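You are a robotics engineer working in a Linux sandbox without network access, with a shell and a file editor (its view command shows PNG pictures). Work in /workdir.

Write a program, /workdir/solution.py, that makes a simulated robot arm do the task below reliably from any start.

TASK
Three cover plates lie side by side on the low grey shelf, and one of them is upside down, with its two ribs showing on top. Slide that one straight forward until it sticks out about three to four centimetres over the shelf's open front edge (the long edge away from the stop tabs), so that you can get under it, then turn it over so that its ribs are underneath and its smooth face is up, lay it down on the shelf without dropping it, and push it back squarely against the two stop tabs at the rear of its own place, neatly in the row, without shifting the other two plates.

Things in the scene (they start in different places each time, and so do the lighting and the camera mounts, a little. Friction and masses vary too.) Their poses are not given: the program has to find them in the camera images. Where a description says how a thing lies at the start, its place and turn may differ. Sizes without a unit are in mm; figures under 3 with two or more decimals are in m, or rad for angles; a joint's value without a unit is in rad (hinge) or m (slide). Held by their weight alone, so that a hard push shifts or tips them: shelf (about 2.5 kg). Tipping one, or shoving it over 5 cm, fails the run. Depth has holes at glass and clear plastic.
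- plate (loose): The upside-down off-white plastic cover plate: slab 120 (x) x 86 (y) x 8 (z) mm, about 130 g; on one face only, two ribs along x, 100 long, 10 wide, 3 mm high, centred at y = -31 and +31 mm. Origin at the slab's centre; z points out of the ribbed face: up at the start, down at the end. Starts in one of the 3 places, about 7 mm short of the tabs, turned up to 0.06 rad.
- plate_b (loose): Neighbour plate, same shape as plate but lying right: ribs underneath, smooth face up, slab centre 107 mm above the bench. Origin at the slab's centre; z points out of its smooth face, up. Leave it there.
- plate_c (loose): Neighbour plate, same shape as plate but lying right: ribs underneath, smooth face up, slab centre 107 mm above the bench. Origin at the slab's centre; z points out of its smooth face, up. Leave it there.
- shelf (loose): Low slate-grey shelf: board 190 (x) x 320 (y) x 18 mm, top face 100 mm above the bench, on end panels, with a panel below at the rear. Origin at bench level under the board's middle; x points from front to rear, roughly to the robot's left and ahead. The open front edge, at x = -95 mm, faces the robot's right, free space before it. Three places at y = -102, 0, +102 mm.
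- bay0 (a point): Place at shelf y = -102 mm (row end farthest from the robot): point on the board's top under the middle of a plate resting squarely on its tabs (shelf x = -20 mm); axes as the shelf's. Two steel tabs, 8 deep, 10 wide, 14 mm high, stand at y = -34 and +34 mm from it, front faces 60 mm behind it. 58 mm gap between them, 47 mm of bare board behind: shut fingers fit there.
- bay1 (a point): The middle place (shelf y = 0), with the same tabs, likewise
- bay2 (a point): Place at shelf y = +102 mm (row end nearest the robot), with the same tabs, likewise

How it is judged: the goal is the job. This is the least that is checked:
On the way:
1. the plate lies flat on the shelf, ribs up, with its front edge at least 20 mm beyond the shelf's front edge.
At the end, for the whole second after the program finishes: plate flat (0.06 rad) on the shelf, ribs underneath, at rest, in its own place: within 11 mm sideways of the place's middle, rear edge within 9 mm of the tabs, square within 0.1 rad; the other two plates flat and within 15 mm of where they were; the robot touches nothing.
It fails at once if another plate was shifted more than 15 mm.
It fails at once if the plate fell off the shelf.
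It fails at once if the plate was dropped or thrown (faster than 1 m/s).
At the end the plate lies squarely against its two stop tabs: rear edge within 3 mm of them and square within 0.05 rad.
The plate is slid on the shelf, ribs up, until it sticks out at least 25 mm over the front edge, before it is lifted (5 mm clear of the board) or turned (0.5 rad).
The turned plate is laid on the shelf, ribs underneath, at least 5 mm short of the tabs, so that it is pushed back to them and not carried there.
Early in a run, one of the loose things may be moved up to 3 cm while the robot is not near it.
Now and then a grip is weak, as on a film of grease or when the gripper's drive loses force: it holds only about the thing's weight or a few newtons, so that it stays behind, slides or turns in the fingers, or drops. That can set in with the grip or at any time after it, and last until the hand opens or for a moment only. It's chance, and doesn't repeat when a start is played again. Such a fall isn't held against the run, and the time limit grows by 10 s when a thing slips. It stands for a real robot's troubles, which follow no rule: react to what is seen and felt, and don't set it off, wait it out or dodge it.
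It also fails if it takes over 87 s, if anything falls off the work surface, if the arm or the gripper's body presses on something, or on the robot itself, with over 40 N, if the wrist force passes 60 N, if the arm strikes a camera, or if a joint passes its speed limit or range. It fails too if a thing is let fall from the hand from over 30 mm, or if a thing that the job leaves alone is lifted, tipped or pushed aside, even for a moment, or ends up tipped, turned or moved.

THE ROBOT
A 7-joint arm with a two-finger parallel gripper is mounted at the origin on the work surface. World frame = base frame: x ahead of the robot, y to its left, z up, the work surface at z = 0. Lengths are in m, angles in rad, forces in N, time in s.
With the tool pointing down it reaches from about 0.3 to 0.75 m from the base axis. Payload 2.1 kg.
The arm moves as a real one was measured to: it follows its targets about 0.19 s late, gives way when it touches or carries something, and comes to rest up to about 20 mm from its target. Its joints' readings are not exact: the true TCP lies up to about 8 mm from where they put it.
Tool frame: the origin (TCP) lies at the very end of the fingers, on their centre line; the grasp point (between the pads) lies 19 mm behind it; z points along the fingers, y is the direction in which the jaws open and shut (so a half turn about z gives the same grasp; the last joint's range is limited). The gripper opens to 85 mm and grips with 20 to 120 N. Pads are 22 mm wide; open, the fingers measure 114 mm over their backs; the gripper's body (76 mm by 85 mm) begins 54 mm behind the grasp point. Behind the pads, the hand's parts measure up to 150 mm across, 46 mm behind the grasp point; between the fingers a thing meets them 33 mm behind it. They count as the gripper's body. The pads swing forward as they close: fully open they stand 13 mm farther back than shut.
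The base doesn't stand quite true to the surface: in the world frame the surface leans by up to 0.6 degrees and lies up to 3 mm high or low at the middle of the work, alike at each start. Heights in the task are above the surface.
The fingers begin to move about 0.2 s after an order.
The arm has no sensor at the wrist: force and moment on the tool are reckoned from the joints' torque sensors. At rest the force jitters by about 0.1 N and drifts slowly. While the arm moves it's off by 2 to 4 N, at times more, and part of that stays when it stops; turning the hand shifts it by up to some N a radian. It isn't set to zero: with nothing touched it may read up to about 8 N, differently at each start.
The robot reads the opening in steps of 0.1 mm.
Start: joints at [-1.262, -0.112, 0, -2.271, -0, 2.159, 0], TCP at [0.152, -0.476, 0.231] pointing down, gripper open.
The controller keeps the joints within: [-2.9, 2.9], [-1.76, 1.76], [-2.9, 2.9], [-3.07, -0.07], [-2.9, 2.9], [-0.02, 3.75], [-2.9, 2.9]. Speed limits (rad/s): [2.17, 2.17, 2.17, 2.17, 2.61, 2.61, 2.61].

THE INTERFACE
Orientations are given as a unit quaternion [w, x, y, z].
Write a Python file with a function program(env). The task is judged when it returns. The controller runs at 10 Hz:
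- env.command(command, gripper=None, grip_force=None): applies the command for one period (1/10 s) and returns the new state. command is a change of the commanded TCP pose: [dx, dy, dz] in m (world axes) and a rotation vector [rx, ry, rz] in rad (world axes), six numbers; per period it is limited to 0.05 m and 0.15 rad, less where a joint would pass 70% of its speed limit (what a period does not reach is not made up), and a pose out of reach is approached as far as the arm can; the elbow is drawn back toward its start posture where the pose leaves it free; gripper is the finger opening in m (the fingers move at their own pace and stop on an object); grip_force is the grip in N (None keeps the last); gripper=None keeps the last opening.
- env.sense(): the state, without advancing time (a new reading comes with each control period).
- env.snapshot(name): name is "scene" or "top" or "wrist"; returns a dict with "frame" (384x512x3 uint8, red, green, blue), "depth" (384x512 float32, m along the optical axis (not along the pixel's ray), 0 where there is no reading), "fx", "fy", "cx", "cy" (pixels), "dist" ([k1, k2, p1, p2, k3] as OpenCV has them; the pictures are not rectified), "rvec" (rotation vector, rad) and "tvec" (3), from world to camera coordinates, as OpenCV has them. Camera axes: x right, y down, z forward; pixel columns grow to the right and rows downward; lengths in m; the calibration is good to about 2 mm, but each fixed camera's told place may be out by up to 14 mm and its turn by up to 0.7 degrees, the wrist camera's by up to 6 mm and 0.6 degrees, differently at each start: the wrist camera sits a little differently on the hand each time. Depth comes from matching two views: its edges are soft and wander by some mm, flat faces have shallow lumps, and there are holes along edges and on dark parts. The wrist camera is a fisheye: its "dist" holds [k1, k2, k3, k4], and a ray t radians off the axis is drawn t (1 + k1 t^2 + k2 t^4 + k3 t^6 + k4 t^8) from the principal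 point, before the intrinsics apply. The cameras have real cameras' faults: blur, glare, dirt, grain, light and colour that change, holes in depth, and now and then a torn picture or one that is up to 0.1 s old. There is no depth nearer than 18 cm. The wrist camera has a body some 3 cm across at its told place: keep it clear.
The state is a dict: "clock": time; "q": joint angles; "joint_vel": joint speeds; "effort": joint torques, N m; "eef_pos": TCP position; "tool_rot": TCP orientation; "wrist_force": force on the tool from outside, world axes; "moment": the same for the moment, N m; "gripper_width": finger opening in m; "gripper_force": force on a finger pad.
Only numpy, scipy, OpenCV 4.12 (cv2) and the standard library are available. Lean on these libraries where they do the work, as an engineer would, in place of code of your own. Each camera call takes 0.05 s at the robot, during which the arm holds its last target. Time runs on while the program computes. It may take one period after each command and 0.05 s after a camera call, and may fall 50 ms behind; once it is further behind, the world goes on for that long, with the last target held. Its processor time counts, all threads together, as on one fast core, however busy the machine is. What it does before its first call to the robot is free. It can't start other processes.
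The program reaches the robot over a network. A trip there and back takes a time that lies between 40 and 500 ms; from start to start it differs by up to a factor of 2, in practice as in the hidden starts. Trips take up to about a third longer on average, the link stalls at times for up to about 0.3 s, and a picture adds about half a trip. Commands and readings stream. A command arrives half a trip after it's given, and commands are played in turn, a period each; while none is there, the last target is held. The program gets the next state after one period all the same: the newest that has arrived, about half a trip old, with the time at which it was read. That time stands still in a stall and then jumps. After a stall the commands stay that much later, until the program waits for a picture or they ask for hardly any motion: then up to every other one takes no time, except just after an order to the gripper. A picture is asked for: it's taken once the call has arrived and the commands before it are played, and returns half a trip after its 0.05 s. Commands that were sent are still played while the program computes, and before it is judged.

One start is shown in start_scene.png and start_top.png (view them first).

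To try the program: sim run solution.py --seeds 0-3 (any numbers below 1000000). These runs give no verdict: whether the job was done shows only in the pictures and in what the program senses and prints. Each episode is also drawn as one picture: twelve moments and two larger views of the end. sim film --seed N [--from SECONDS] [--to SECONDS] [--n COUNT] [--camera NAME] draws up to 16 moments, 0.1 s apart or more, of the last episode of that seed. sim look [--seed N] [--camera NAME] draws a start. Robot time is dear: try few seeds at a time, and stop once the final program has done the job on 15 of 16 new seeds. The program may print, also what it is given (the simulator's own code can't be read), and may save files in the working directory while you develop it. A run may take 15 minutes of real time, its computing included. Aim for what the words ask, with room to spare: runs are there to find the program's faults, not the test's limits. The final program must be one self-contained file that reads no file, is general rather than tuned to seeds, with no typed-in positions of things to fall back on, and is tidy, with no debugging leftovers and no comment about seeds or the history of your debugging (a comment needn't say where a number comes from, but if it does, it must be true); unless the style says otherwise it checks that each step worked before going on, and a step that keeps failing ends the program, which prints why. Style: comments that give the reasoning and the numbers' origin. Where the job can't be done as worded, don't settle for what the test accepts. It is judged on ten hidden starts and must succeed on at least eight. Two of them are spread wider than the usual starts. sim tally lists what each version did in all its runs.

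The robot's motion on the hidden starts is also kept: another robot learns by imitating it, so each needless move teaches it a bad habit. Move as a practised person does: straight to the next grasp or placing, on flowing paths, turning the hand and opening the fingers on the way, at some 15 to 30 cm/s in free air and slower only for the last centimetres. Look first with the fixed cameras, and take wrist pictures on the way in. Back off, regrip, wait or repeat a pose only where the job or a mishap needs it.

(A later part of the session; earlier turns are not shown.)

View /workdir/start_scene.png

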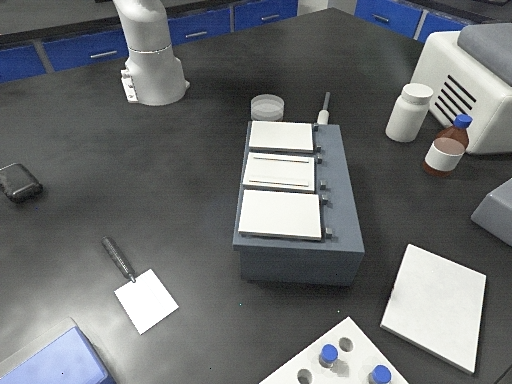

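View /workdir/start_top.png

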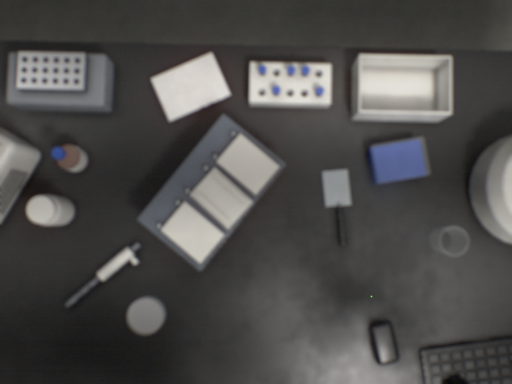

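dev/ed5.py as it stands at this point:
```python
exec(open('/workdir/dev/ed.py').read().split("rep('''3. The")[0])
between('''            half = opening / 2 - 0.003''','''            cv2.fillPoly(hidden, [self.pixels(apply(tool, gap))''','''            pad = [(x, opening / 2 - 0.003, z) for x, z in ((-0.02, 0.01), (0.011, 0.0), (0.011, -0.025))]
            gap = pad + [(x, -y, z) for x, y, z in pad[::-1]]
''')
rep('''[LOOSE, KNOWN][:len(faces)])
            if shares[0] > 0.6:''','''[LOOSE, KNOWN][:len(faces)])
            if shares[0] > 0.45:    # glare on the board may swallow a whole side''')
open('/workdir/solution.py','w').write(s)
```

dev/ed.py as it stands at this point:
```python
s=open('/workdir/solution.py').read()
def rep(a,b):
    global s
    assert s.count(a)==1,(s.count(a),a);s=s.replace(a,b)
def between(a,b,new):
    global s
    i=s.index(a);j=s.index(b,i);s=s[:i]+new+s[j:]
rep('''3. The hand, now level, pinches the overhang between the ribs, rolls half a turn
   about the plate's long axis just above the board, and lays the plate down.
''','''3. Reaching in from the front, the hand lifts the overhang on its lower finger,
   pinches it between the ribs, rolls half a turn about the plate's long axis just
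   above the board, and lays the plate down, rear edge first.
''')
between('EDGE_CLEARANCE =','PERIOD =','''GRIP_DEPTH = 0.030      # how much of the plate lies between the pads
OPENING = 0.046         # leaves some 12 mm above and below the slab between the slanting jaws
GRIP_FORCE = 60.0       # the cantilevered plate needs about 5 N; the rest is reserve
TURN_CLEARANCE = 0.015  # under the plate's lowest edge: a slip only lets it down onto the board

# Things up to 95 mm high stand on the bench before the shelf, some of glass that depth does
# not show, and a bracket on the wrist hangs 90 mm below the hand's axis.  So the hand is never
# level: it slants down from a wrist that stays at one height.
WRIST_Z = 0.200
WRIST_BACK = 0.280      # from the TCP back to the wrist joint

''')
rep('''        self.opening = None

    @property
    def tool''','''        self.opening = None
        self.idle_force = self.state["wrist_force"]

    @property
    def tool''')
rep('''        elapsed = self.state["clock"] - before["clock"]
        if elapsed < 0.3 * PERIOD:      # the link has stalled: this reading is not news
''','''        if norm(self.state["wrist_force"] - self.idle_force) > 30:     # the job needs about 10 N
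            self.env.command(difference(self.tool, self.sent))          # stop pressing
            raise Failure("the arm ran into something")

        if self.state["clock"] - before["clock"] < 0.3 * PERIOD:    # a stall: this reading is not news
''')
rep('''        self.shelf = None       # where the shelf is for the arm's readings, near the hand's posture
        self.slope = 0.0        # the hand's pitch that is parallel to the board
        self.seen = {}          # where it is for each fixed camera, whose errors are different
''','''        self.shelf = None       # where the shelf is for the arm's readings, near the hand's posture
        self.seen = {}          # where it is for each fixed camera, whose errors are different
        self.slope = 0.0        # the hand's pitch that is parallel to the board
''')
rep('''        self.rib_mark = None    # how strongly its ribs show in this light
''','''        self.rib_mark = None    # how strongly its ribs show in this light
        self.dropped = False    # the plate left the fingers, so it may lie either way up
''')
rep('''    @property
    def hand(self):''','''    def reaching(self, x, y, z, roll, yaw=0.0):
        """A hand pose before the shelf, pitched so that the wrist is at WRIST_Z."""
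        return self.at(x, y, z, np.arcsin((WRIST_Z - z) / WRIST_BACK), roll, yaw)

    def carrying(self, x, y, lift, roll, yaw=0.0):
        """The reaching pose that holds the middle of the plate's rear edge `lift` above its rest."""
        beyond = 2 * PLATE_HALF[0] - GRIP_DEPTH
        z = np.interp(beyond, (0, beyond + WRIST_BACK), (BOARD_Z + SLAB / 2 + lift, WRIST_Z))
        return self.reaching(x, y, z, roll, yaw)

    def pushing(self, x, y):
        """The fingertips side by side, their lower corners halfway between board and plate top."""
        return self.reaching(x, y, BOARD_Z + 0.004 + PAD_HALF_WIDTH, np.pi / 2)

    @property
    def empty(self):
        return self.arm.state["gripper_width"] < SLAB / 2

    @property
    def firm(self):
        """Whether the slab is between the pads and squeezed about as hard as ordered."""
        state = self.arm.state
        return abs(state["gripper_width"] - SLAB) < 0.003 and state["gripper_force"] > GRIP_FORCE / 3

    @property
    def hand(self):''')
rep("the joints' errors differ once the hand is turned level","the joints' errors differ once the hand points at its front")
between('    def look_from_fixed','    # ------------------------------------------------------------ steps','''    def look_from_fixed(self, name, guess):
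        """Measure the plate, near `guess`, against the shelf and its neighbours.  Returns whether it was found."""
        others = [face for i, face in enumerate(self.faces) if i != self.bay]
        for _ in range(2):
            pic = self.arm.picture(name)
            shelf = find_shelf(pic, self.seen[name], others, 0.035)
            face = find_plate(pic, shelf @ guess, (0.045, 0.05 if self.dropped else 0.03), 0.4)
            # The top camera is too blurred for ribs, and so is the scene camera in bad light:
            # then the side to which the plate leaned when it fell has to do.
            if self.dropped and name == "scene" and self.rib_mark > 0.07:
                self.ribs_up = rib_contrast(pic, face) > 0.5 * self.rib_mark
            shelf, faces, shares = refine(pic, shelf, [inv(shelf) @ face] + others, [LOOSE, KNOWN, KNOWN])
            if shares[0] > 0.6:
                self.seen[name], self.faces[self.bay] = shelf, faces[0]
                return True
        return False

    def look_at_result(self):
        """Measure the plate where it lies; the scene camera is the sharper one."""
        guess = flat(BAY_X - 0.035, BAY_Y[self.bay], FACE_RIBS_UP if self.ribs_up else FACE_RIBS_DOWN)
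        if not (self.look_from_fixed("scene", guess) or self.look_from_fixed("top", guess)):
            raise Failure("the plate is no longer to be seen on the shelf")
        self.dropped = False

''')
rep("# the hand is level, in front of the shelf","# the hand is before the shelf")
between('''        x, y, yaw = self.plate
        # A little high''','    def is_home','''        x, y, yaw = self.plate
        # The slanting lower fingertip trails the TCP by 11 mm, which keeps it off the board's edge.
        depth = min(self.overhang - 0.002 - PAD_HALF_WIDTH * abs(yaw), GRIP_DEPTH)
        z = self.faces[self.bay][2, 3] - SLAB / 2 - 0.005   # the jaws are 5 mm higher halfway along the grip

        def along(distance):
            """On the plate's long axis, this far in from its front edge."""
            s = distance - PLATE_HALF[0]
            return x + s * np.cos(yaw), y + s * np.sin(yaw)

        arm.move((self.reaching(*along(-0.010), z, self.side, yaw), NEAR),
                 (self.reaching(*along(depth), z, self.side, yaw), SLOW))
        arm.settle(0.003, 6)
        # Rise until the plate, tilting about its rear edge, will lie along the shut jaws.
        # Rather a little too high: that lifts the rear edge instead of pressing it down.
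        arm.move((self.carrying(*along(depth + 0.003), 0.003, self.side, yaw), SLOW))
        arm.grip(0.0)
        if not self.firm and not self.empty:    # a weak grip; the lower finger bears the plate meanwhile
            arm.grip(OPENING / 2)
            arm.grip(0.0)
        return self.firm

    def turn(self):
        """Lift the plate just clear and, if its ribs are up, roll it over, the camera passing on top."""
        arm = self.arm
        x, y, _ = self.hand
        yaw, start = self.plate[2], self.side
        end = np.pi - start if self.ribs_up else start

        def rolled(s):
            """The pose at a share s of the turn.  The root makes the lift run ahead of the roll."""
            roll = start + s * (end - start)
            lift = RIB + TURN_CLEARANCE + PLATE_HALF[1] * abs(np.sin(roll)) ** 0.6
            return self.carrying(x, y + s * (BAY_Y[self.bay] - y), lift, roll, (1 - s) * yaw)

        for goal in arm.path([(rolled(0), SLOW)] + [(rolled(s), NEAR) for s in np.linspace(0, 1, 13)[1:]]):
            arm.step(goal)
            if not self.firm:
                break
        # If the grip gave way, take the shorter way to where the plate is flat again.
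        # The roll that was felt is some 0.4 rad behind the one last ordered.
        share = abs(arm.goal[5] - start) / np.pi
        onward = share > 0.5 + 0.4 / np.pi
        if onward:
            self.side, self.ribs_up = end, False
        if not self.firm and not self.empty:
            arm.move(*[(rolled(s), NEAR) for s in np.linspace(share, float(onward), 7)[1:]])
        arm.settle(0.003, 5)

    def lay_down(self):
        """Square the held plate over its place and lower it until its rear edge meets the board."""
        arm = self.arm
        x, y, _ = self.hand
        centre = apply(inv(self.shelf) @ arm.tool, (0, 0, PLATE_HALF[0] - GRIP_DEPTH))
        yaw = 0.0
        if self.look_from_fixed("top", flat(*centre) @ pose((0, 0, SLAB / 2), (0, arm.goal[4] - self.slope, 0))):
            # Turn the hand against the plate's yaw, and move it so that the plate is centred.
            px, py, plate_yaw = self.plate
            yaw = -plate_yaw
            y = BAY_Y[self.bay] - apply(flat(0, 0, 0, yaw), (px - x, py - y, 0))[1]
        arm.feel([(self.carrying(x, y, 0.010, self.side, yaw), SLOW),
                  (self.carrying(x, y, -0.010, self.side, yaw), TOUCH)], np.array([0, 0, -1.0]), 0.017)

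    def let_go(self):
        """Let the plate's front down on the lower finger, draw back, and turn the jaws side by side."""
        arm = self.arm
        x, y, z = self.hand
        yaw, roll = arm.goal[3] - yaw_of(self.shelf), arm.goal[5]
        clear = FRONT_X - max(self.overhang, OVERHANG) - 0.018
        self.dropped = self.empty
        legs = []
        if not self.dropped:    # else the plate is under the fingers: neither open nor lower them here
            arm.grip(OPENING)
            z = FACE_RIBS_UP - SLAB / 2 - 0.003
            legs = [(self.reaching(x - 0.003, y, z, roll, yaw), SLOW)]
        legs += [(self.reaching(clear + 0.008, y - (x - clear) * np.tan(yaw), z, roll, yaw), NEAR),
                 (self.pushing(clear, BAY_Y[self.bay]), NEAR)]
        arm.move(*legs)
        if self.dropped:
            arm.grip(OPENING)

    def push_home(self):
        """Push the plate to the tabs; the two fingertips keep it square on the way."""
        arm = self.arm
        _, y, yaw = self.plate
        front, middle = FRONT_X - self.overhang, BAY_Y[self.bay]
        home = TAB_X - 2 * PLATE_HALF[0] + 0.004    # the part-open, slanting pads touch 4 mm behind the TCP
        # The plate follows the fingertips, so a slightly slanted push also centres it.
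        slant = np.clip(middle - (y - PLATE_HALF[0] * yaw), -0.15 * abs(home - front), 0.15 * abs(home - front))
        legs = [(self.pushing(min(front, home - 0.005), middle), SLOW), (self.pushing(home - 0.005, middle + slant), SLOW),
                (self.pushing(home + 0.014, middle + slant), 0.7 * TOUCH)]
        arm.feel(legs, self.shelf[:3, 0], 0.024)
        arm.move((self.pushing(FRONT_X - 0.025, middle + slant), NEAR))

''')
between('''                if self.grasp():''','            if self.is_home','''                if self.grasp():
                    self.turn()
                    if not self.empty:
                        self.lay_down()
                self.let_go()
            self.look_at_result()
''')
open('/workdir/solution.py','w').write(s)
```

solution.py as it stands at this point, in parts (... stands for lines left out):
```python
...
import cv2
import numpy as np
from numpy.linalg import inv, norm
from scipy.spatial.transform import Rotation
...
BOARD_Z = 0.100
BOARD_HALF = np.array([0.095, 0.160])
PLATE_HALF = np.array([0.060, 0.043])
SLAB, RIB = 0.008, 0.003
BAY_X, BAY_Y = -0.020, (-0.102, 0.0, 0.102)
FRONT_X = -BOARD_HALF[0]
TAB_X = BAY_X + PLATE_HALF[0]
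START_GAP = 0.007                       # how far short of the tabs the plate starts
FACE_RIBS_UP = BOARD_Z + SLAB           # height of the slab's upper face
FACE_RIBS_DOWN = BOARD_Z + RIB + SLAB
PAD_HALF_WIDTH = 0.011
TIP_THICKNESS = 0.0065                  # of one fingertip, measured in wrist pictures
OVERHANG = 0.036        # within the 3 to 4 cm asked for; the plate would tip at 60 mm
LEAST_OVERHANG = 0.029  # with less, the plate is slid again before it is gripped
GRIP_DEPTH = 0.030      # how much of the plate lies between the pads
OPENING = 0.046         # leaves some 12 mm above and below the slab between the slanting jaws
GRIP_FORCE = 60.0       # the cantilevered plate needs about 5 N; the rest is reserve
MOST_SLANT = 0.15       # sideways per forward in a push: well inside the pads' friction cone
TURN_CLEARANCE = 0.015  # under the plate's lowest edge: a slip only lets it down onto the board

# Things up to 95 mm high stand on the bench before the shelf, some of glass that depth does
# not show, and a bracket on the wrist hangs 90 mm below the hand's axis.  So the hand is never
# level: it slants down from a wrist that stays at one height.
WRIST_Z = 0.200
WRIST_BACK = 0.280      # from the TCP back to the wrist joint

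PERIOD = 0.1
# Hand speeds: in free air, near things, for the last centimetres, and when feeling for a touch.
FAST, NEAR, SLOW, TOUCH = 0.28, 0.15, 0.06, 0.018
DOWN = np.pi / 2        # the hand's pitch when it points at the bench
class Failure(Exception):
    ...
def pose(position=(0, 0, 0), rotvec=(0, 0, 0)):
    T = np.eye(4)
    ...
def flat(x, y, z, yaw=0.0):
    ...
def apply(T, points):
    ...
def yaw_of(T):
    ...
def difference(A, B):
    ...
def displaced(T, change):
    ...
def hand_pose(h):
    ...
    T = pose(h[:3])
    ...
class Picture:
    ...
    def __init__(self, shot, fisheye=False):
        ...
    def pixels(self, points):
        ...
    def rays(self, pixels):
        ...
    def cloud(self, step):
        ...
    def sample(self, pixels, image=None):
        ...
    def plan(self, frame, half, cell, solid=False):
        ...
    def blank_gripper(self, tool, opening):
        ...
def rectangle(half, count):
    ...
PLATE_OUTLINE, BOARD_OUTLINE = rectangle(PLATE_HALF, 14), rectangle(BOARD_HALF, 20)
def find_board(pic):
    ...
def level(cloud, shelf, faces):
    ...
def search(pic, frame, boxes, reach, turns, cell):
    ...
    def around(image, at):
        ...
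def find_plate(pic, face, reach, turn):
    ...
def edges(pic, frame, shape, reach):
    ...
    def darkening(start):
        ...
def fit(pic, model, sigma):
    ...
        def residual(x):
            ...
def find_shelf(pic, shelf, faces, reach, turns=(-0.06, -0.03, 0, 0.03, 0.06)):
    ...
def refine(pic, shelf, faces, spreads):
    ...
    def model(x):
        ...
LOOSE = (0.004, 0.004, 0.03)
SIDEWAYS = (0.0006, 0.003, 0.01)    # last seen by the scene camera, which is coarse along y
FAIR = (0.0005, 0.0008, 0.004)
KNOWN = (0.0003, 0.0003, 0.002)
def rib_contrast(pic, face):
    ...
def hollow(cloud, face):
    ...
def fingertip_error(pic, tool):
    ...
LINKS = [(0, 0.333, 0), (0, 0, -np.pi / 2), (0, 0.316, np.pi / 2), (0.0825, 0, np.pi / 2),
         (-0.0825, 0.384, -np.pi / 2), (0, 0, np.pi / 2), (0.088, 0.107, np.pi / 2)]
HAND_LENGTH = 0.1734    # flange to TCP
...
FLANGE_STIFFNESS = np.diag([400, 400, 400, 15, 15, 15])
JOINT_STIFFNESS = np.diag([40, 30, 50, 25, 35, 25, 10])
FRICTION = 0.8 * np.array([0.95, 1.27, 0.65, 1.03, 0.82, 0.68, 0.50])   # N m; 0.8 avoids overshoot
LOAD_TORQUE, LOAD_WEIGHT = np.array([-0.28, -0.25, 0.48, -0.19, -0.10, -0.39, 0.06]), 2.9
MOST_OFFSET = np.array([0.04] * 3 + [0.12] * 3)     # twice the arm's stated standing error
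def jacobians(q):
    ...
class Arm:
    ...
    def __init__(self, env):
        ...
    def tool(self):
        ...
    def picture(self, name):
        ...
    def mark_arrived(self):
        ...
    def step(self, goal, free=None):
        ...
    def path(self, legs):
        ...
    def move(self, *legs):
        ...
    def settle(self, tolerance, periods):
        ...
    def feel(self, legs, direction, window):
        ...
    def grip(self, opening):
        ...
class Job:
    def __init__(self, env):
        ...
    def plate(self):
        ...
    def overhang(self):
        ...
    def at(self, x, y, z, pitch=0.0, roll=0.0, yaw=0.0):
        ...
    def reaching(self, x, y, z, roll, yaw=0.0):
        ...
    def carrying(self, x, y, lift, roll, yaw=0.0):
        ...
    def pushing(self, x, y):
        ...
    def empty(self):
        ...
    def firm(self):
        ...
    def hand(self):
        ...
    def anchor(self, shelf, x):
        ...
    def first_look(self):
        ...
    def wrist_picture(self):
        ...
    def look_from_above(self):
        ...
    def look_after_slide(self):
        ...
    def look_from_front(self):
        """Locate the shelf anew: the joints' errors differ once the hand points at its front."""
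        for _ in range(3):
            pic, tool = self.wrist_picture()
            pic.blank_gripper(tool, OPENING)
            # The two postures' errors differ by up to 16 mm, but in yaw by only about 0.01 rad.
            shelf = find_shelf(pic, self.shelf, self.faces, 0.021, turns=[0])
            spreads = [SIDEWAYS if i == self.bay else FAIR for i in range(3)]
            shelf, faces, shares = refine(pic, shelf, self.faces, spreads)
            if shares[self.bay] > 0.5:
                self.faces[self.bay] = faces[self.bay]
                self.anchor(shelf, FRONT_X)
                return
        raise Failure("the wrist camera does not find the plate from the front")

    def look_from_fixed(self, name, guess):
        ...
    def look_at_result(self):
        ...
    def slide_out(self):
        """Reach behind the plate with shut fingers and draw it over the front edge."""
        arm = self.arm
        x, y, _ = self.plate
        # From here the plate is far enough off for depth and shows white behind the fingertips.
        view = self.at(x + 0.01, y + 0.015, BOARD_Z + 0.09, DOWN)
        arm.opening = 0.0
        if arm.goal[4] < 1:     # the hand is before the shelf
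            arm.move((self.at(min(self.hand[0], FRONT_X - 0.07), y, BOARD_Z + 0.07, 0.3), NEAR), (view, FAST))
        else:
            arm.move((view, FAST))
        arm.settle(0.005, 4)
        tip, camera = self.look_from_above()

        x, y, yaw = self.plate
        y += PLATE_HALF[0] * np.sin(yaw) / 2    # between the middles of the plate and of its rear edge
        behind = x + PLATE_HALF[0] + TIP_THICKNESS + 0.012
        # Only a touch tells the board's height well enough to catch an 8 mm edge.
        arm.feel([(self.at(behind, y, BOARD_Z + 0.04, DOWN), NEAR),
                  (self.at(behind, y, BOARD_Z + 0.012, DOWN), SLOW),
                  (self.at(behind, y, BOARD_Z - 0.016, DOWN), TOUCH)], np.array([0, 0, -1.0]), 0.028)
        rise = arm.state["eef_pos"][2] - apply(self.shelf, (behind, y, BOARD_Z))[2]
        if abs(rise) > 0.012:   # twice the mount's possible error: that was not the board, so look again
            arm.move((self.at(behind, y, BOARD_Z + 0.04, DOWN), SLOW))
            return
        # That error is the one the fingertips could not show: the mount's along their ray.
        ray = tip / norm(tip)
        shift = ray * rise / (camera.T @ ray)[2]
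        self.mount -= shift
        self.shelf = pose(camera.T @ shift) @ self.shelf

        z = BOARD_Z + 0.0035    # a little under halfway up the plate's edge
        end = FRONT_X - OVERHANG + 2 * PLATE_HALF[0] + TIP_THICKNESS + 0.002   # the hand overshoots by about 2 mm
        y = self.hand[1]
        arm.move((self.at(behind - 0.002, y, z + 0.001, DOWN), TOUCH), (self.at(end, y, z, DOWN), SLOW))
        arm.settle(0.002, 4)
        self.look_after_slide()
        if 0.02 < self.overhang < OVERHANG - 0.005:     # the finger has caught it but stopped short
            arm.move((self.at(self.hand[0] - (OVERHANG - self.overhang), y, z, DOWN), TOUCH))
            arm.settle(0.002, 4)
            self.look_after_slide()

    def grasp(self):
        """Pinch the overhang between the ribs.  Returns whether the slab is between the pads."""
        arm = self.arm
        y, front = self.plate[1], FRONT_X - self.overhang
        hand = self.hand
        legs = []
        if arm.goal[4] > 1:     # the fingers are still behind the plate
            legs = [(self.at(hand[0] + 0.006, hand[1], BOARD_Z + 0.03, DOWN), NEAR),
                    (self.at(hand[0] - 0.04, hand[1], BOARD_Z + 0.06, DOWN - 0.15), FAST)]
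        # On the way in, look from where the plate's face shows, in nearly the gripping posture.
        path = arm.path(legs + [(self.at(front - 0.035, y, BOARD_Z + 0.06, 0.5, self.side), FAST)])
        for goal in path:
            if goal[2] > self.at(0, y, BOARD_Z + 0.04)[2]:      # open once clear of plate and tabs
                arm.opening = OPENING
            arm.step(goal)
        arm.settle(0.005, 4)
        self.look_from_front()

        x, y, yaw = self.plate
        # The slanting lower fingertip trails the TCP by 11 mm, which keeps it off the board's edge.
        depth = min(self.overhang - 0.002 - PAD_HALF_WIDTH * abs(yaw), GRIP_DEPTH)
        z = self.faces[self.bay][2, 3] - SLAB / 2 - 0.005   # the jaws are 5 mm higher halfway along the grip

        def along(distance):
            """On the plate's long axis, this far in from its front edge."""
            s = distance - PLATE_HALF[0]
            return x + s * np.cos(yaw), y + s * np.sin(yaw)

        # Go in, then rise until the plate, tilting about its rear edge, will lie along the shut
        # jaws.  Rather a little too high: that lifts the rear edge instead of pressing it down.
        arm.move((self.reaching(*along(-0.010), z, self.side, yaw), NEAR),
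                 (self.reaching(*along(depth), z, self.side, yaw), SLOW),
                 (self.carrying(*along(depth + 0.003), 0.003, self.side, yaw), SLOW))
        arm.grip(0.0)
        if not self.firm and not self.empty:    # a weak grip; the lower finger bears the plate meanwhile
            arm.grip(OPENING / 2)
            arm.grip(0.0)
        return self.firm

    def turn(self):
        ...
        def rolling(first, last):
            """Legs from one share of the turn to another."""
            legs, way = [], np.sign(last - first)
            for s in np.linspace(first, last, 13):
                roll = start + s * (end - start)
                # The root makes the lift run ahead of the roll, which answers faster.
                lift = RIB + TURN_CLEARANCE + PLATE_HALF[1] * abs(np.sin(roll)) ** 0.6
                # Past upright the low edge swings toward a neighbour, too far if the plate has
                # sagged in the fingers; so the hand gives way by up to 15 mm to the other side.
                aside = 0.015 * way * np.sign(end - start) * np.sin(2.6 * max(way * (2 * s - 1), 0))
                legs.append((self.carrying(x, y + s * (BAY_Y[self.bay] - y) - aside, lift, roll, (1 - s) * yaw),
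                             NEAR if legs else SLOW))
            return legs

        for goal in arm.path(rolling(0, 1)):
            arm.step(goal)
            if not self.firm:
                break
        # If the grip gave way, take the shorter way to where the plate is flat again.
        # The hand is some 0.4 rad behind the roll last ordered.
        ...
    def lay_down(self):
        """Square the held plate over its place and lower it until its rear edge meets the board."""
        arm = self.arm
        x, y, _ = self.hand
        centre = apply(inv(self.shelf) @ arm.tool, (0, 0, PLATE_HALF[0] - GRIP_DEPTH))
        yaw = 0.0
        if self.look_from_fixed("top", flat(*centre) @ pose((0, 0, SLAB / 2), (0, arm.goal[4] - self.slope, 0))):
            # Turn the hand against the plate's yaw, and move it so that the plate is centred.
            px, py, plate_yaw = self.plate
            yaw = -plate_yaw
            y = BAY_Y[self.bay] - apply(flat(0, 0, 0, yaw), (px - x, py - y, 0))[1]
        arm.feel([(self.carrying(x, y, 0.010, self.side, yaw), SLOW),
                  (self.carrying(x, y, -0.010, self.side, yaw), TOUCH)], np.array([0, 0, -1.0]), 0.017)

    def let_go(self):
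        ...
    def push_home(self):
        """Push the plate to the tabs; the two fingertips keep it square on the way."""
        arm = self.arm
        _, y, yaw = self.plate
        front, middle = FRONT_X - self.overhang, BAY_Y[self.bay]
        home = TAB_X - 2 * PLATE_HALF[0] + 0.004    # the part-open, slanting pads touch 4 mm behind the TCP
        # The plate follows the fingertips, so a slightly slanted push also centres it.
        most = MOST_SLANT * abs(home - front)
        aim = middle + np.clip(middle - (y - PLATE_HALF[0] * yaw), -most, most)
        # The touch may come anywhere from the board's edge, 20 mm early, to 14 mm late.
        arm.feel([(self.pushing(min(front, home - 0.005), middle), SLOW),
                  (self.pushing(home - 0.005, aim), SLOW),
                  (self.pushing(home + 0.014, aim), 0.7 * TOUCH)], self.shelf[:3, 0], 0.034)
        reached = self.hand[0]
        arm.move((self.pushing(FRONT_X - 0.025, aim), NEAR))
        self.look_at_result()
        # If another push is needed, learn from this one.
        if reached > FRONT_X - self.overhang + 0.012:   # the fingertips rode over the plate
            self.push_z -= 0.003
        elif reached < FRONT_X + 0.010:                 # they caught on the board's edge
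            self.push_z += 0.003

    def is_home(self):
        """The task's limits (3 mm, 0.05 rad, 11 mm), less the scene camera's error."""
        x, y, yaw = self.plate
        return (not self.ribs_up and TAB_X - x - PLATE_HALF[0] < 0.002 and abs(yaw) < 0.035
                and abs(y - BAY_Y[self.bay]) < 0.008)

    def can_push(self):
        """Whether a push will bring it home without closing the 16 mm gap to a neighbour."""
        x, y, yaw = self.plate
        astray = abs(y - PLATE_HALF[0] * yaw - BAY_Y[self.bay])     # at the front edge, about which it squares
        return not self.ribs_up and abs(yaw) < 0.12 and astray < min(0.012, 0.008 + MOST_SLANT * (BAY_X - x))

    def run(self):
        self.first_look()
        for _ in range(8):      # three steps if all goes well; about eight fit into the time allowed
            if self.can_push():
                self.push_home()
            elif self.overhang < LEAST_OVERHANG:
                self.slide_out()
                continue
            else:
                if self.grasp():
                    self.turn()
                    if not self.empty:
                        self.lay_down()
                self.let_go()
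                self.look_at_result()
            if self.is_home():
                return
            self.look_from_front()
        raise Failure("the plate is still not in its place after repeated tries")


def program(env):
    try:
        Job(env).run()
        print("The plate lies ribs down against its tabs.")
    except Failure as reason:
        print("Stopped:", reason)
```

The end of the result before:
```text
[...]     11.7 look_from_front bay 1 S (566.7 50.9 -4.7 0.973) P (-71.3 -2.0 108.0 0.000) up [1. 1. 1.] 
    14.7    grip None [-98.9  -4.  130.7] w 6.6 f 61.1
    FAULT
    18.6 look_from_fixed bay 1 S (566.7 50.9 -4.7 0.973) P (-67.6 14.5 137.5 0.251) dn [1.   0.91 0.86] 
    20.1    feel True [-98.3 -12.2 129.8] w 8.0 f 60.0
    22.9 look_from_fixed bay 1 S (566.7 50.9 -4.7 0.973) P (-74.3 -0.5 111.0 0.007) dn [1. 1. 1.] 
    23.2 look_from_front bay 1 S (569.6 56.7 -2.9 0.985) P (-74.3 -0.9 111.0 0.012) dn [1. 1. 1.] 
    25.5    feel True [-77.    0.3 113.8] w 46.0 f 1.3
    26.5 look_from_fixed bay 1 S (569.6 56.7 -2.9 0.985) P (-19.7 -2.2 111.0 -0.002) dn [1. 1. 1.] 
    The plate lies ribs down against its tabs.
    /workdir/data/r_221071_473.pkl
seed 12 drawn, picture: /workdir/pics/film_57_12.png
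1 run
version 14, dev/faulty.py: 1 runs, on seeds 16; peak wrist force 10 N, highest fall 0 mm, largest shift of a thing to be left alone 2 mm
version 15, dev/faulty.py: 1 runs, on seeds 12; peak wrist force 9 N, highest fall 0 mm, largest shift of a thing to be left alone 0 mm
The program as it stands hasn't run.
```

```bash
cd /workdir; cat > dev/ed7.py <<'E'
exec(open('/workdir/dev/ed.py').read().split("rep('''3. The")[0])
rep("# the hand overshoots by about 2 mm","# 2 mm: the overhang's measured bias")
rep("differ by up to 16 mm, but in yaw by only about 0.01 rad","differ by some 15 mm, but in yaw by only about 0.01 rad")
rep("hangs 90 mm below the hand's axis.  So the hand is never\n# level:","hangs some 9 cm below the hand's axis.  So the hand is\n# never level:")
rep('''            self.look_after_slide()

    def grasp''','''            self.look_after_slide()
        print(f"Slid out: the plate overhangs by {1000 * self.overhang:.0f} mm.")

    def grasp''')
rep('''            arm.grip(OPENING / 2)
''','''            print("The grip is not firm: gripping again.")
            arm.grip(OPENING / 2)
''')
rep('''            if not self.firm:
                break
''','''            if not self.firm:
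                print("The grip gave way in the turn.")
                break
''')
rep('''            yaw = -plate_yaw
''','''            yaw = -plate_yaw
            if abs(yaw) > 0.06:     # a firm grip keeps it within about 0.04 rad
                print(f"The plate has turned {abs(yaw):.2f} rad in the fingers: squaring it.")
''')
rep('''                self.look_at_result()
            if self.is_home''','''                self.look_at_result()
                print(f"Let go: {self.report()}.")
            if self.is_home''')
rep('''    def run(self):''','''    def report(self):
        x, y, yaw = self.plate
        return (f"ribs {'up' if self.ribs_up else 'down'}, {1000 * (BAY_X - x):.1f} mm from the tabs, "
                f"{1000 * abs(y - BAY_Y[self.bay]):.1f} mm off centre, {abs(yaw):.3f} rad askew")

    def run(self):''')
rep('''        raise Failure("the plate is still not in its place after repeated tries")''','''        raise Failure(f"the plate is still not in its place after repeated tries ({self.report()})")''')
rep('''        Job(env).run()
        print("The plate lies ribs down against its tabs.")''','''        job = Job(env)
        job.run()
        print(f"Done: {job.report()}.")''')
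rep("TAB_X - x - PLATE_HALF[0] < 0.002","BAY_X - x < 0.002")
rep('''        return (not self.ribs_up and BAY_X - x < 0.002 and abs(yaw) < 0.035
                and abs(y - BAY_Y[self.bay]) < 0.008)''','''        return not self.ribs_up and BAY_X - x < 0.002 and abs(yaw) < 0.035 and abs(y - BAY_Y[self.bay]) < 0.008''')
open('/workdir/solution.py','w').write(s)
E
python3 dev/ed7.py; sed -i "s/'can_push'/'can_push','report'/" dev/tail.py; python3 -m pyflakes solution.py 2>&1 | head; awk 'length>120{print FNR": "length}' solution.py; wc -l solution.py; sed -n 33,52p solution.py; sed -n '/^# ------.* moving/,/^# ------.* the job/p' solution.py | head -110; sim run solution.py --seeds 100-103 | tee -a dev/runs.txt
```

```text
994 solution.py

OVERHANG = 0.036        # within the 3 to 4 cm asked for; the plate would tip at 60 mm
LEAST_OVERHANG = 0.029  # with less, the plate is slid again before it is gripped
GRIP_DEPTH = 0.030      # how much of the plate lies between the pads
OPENING = 0.046         # leaves some 12 mm above and below the slab between the slanting jaws
GRIP_FORCE = 60.0       # the cantilevered plate needs about 5 N; the rest is reserve
MOST_SLANT = 0.15       # sideways per forward in a push: well inside the pads' friction cone
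TURN_CLEARANCE = 0.015  # under the plate's lowest edge: a slip only lets it down onto the board

# Things up to 95 mm high stand on the bench before the shelf, some of glass that depth does
# not show, and a bracket on the wrist hangs some 9 cm below the hand's axis.  So the hand is
# never level: it slants down from a wrist that stays at one height.
WRIST_Z = 0.200
WRIST_BACK = 0.280      # from the TCP back to the wrist joint

PERIOD = 0.1
# Hand speeds: in free air, near things, for the last centimetres, and when feeling for a touch.
FAST, NEAR, SLOW, TOUCH = 0.28, 0.15, 0.06, 0.018
DOWN = np.pi / 2        # the hand's pitch when it points at the bench

# ---------------------------------------------------------------- moving

# The arm's links as modified Denavit-Hartenberg (a, d, alpha); they reproduce its readings.
LINKS = [(0, 0.333, 0), (0, 0, -np.pi / 2), (0, 0.316, np.pi / 2), (0.0825, 0, np.pi / 2),
         (-0.0825, 0.384, -np.pi / 2), (0, 0, np.pi / 2), (0.088, 0.107, np.pi / 2)]
HAND_LENGTH = 0.1734    # flange to TCP
# The arm gives way like a spring at the flange in parallel with one at each joint.  These
# stiffnesses explain logged motion well; friction and unbalanced load were fitted to it.
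FLANGE_STIFFNESS = np.diag([400, 400, 400, 15, 15, 15])
JOINT_STIFFNESS = np.diag([40, 30, 50, 25, 35, 25, 10])
FRICTION = 0.8 * np.array([0.95, 1.27, 0.65, 1.03, 0.82, 0.68, 0.50])   # N m; 0.8 avoids overshoot
LOAD_TORQUE, LOAD_WEIGHT = np.array([-0.28, -0.25, 0.48, -0.19, -0.10, -0.39, 0.06]), 2.9
MOST_OFFSET = np.array([0.04] * 3 + [0.12] * 3)     # twice the arm's stated standing error


def jacobians(q):
    """The Jacobians of the flange and of the TCP."""
    T, frames = np.eye(4), []
    for (a, d, alpha), angle in zip(LINKS, q):
        T = T @ pose((a, 0, 0), (alpha, 0, 0)) @ flat(0, 0, d, angle)
        frames.append(T)
    origins, axes = np.array(frames)[:, :3, 3], np.array(frames)[:, :3, 2]
    return [np.c_[np.cross(axes, apply(T, (0, 0, z)) - origins), axes].T for z in (0, HAND_LENGTH)]


class Arm:
    """Follows paths of hand poses (see hand_pose), making up for friction and sag."""

    def __init__(self, env):
        self.env = env
        self.state = env.sense()
        self.sent = self.tool
        self.goal = np.r_[self.sent[:3, 3], yaw_of(self.sent) + np.pi / 2, DOWN, 0.0]
        self.offset = np.zeros(6)       # the arm's estimated standing error
        self.trail = None               # recent goals and offsets, lagged as the arm lags
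        self.mark_arrived()
        self.late = 0.0                 # periods by which stalls have delayed the commands
        self.opening = None
        self.idle_force = self.state["wrist_force"]

    @property
    def tool(self):
        T = pose(self.state["eef_pos"])
        T[:3, :3] = Rotation.from_quat(np.roll(self.state["tool_rot"], -1)).as_matrix()
        return T

    def picture(self, name):
        pic = Picture(self.env.snapshot(name), fisheye=name == "wrist")
        self.state, self.late = self.env.sense(), 0.0
        self.mark_arrived()
        return pic

    def mark_arrived(self):
        self.trail = [np.r_[self.goal, self.offset]] * 10

    def step(self, goal, free=None):
        """One period toward `goal`.  `free` projects out directions in which contact is expected."""
        before = self.state
        J_flange, J = jacobians(before["q"])
        # Lead the target by just enough to overcome each joint's friction in the direction it
        # still has to go: toward the goal, and along with the controller's drift of the elbow.
        J_inv = np.linalg.pinv(J)
        drift = (np.eye(7) - J_inv @ J) @ before["joint_vel"]
        to_go = J_inv @ difference(hand_pose(goal), self.tool) + 0.35 * drift
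        torque = FRICTION * np.clip(to_go / 0.006, -1, 1) + LOAD_TORQUE + LOAD_WEIGHT * J_flange[2]
        lead = np.linalg.solve(J_flange.T @ FLANGE_STIFFNESS @ J_flange + JOINT_STIFFNESS, torque)
        change = difference(displaced(hand_pose(goal), J @ lead - self.offset), self.sent)
        change /= max(1, norm(change[:3]) / 0.049, norm(change[3:]) / 0.149)    # the controller's limits
        self.state = self.env.command(change, self.opening, GRIP_FORCE)
        self.sent, self.goal = displaced(self.sent, change), np.array(goal, float)
        self.trail = self.trail[1:] + [self.trail[-1] + 0.55 * (np.r_[goal, self.offset] - self.trail[-1])]

        if norm(self.state["wrist_force"] - self.idle_force) > 30:     # the job needs about 10 N
            self.env.command(difference(self.tool, self.sent))          # stop pressing
            raise Failure("the arm ran into something")

        if self.state["clock"] - before["clock"] < 0.3 * PERIOD:    # a stall: this reading is not news
            self.late = min(self.late + 1, 4)
            return
        # Compare the hand with where it should be by now, about two periods down the
        # trail.  The delay is not known exactly, so the kindest one counts, and fast
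        # motion, where it matters most, counts little.
        tool, errors = self.tool, []
        for delay in np.arange(2.0, 3.1 + self.late, 0.5):
            due = (self.trail[-1 - int(np.floor(delay))] + self.trail[-1 - int(np.ceil(delay))]) / 2
            error = difference(tool, hand_pose(due[:6]))
            errors.append((norm(error[:3]) + 0.2 * norm(error[3:]), error + due[6:] - self.offset))
        update = min(errors, key=lambda e: e[0])[1]
        if free is not None:
            update = free @ update
        pace = (self.trail[-3] - self.trail[-4]) / PERIOD
        self.offset += 0.2 / (1 + (norm(pace[:3]) / 0.12) ** 2 + (norm(pace[3:5]) / 0.4) ** 2) * update
        self.offset = np.clip(self.offset, -MOST_OFFSET, MOST_OFFSET)

    def path(self, legs):
        """Poses, one per period, through legs of (pose, speed), with corners rounded off."""
        points = np.array([self.goal] + [h for h, _ in legs])
        change = np.diff(points, axis=0)
        # Pitch and yaw swing the whole arm; roll turns only the last joint and may go faster.
        durations = np.max([norm(change[:, :3], axis=1) / [speed for _, speed in legs],
                            norm(change[:, 3:5], axis=1) / 0.7, np.abs(change[:, 5]) / 1.25], 0)
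        times = np.r_[0, np.cumsum(durations + 1e-6)]
        window = np.hanning(7)[1:-1] / np.hanning(7).sum()
        t = np.arange(-3, np.ceil(times[-1] / PERIOD) + 5) * PERIOD
        return np.array([np.convolve(np.interp(t, times, column), window, "valid") for column in points.T]).T

    def move(self, *legs):
        for goal in self.path(legs):
            self.step(goal)

seed 100: ran (25.75 s, 0.36 s of it while the program computed)
  peaks (forces smoothed over 0.04 s; joint_speed as a share of its limit): {'wrist_N': 8.18, 'joint_speed': 0.49}
  printed:
    Slid out: the plate overhangs by 36 mm.
    Let go: ribs down, 52.3 mm from the tabs, 1.1 mm off centre, 0.013 rad askew.
    Done: ribs down, -0.8 mm from the tabs, 0.1 mm off centre, 0.003 rad askew.
seed 101: ran (25.51 s, 0.34 s of it while the program computed)
  peaks (forces smoothed over 0.04 s; joint_speed as a share of its limit): {'wrist_N': 10.56, 'joint_speed': 0.5}
  printed:
    Slid out: the plate overhangs by 36 mm.
    Let go: ribs down, 52.3 mm from the tabs, 0.4 mm off centre, 0.019 rad askew.
    Done: ribs down, -0.6 mm from the tabs, 2.0 mm off centre, 0.005 rad askew.
seed 102: ran (25.94 s, 0.29 s of it while the program computed)
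  peaks (forces smoothed over 0.04 s; joint_speed as a share of its limit): {'wrist_N': 11.05, 'joint_speed': 0.49}
  printed:
    Slid out: the plate overhangs by 36 mm.
    Let go: ribs down, 53.9 mm from the tabs, 1.4 mm off centre, 0.010 rad askew.
    Done: ribs down, -1.2 mm from the tabs, 0.0 mm off centre, 0.002 rad askew.
seed 103: ran (27.22 s, 0.5 s of it while the program computed)
  peaks (forces smoothed over 0.04 s; joint_speed as a share of its limit): {'wrist_N': 10.94, 'joint_speed': 0.5}
  printed:
    Slid out: the plate overhangs by 36 mm.
    Let go: ribs down, 55.5 mm from the tabs, 1.7 mm off centre, 0.004 rad askew.
    Done: ribs down, 0.5 mm from the tabs, 0.3 mm off centre, 0.003 rad askew.
seed 100 drawn, picture: /workdir/pics/film_61_100.png
seed 101 drawn, picture: /workdir/pics/film_61_101.png
seed 102 drawn, picture: /workdir/pics/film_61_102.png
seed 103 drawn, picture: /workdir/pics/film_61_103.png
4 run
```

View /workdir/pics/film_61_101.png

```bash
cd /workdir; grep -o "def [a-z_]*" solution.py | sort | uniq -d; sim run solution.py --seeds 104-109 | tee -a dev/runs.txt | grep -v drawn; sim tally | tail -2
```

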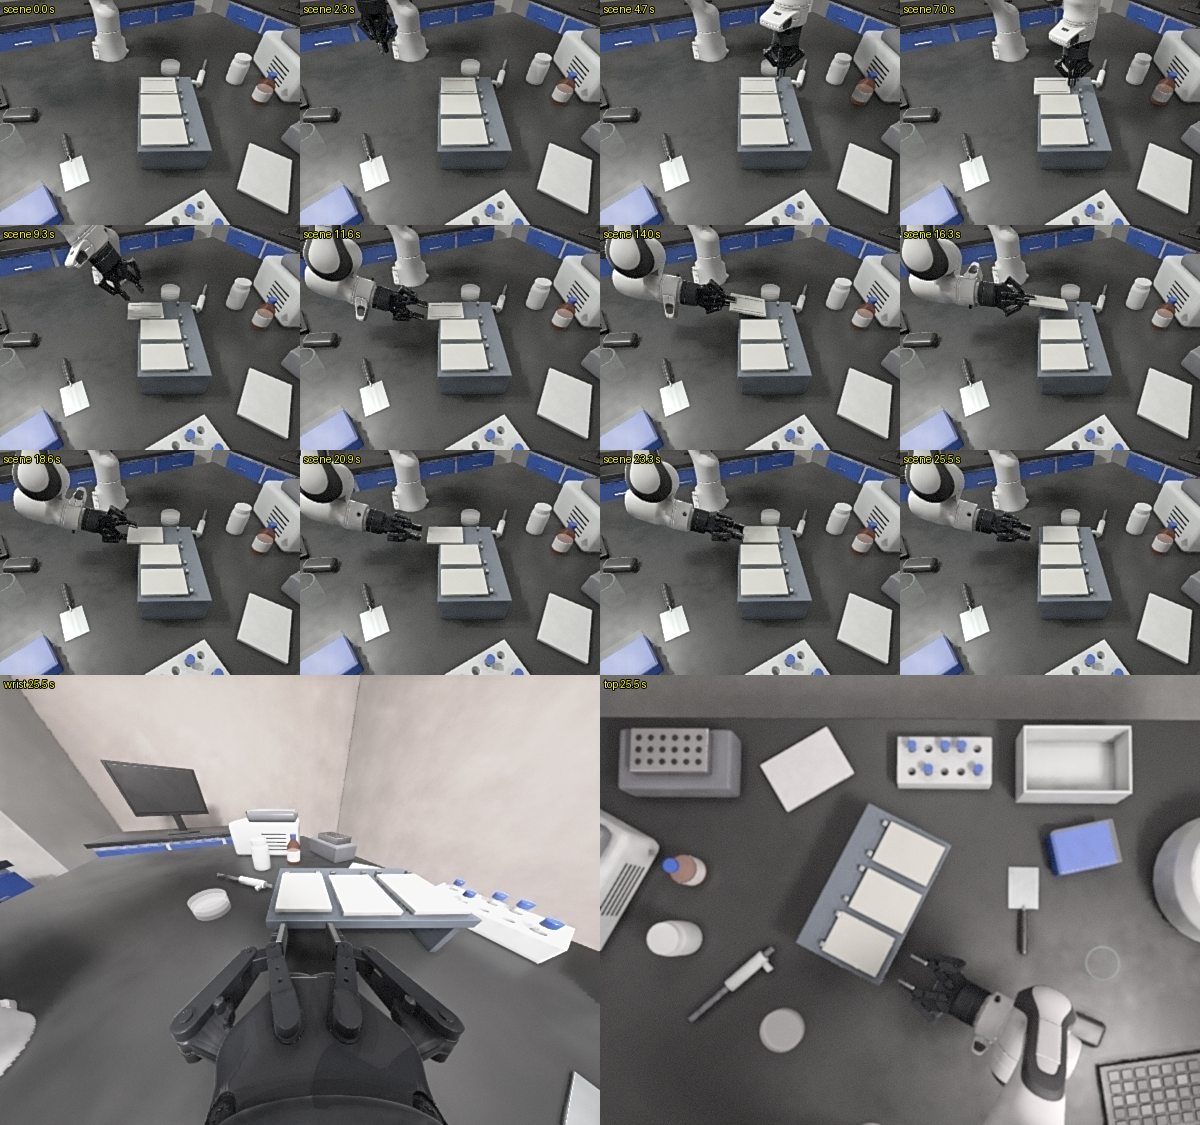

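```text
def __init__
seed 104: ran (26.69 s, 0.42 s of it while the program computed)
  peaks (forces smoothed over 0.04 s; joint_speed as a share of its limit): {'wrist_N': 9.37, 'joint_speed': 0.53}
  printed:
    Slid out: the plate overhangs by 35 mm.
    The plate has turned 0.16 rad in the fingers: squaring it.
    Let go: ribs down, 50.1 mm from the tabs, 1.3 mm off centre, 0.008 rad askew.
    Done: ribs down, -0.4 mm from the tabs, 0.5 mm off centre, 0.004 rad askew.
seed 105: ran (27.46 s, 0.33 s of it while the program computed)
  peaks (forces smoothed over 0.04 s; joint_speed as a share of its limit): {'wrist_N': 11.11, 'joint_speed': 0.5}
  printed:
    Slid out: the plate overhangs by 35 mm.
    Let go: ribs down, 57.1 mm from the tabs, 0.1 mm off centre, 0.007 rad askew.
    Done: ribs down, -0.4 mm from the tabs, 1.2 mm off centre, 0.001 rad askew.
seed 106: ran (26.78 s, 0.33 s of it while the program computed)
  peaks (forces smoothed over 0.04 s; joint_speed as a share of its limit): {'wrist_N': 10.36, 'joint_speed': 0.5}
  printed:
    Slid out: the plate overhangs by 35 mm.
    Let go: ribs down, 54.4 mm from the tabs, 0.5 mm off centre, 0.030 rad askew.
    Done: ribs down, -0.4 mm from the tabs, 1.1 mm off centre, 0.000 rad askew.
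seed 107: ran (25.47 s, 0.39 s of it while the program computed)
  peaks (forces smoothed over 0.04 s; joint_speed as a share of its limit): {'wrist_N': 8.57, 'joint_speed': 0.5}
  printed:
    Slid out: the plate overhangs by 37 mm.
    Let go: ribs down, 53.0 mm from the tabs, 0.7 mm off centre, 0.021 rad askew.
    Done: ribs down, -0.1 mm from the tabs, 1.1 mm off centre, 0.000 rad askew.
seed 108: ran (25.34 s, 0.42 s of it while the program computed)
  peaks (forces smoothed over 0.04 s; joint_speed as a share of its limit): {'wrist_N': 8.38, 'joint_speed': 0.49}
  printed:
    Slid out: the plate overhangs by 36 mm.
    Let go: ribs down, 53.8 mm from the tabs, 1.0 mm off centre, 0.037 rad askew.
    Done: ribs down, -0.1 mm from the tabs, 0.4 mm off centre, 0.002 rad askew.
seed 109: ran (27.1 s, 0.45 s of it while the program computed)
  peaks (forces smoothed over 0.04 s; joint_speed as a share of its limit): {'wrist_N': 10.58, 'joint_speed': 0.5}
  printed:
    Slid out: the plate overhangs by 37 mm.
    The plate has turned 0.19 rad in the fingers: squaring it.
    Let go: ribs down, 54.6 mm from the tabs, 2.5 mm off centre, 0.006 rad askew.
    Done: ribs down, 0.0 mm from the tabs, 0.9 mm off centre, 0.004 rad askew.
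6 run
version 15, dev/faulty.py: 1 runs, on seeds 12; peak wrist force 9 N, highest fall 0 mm, largest shift of a thing to be left alone 0 mm
version 16, solution.py as it stands: 10 runs, on seeds 100-109; peak wrist force 11 N, highest fall 0 mm, largest shift of a thing to be left alone 20 mm
```

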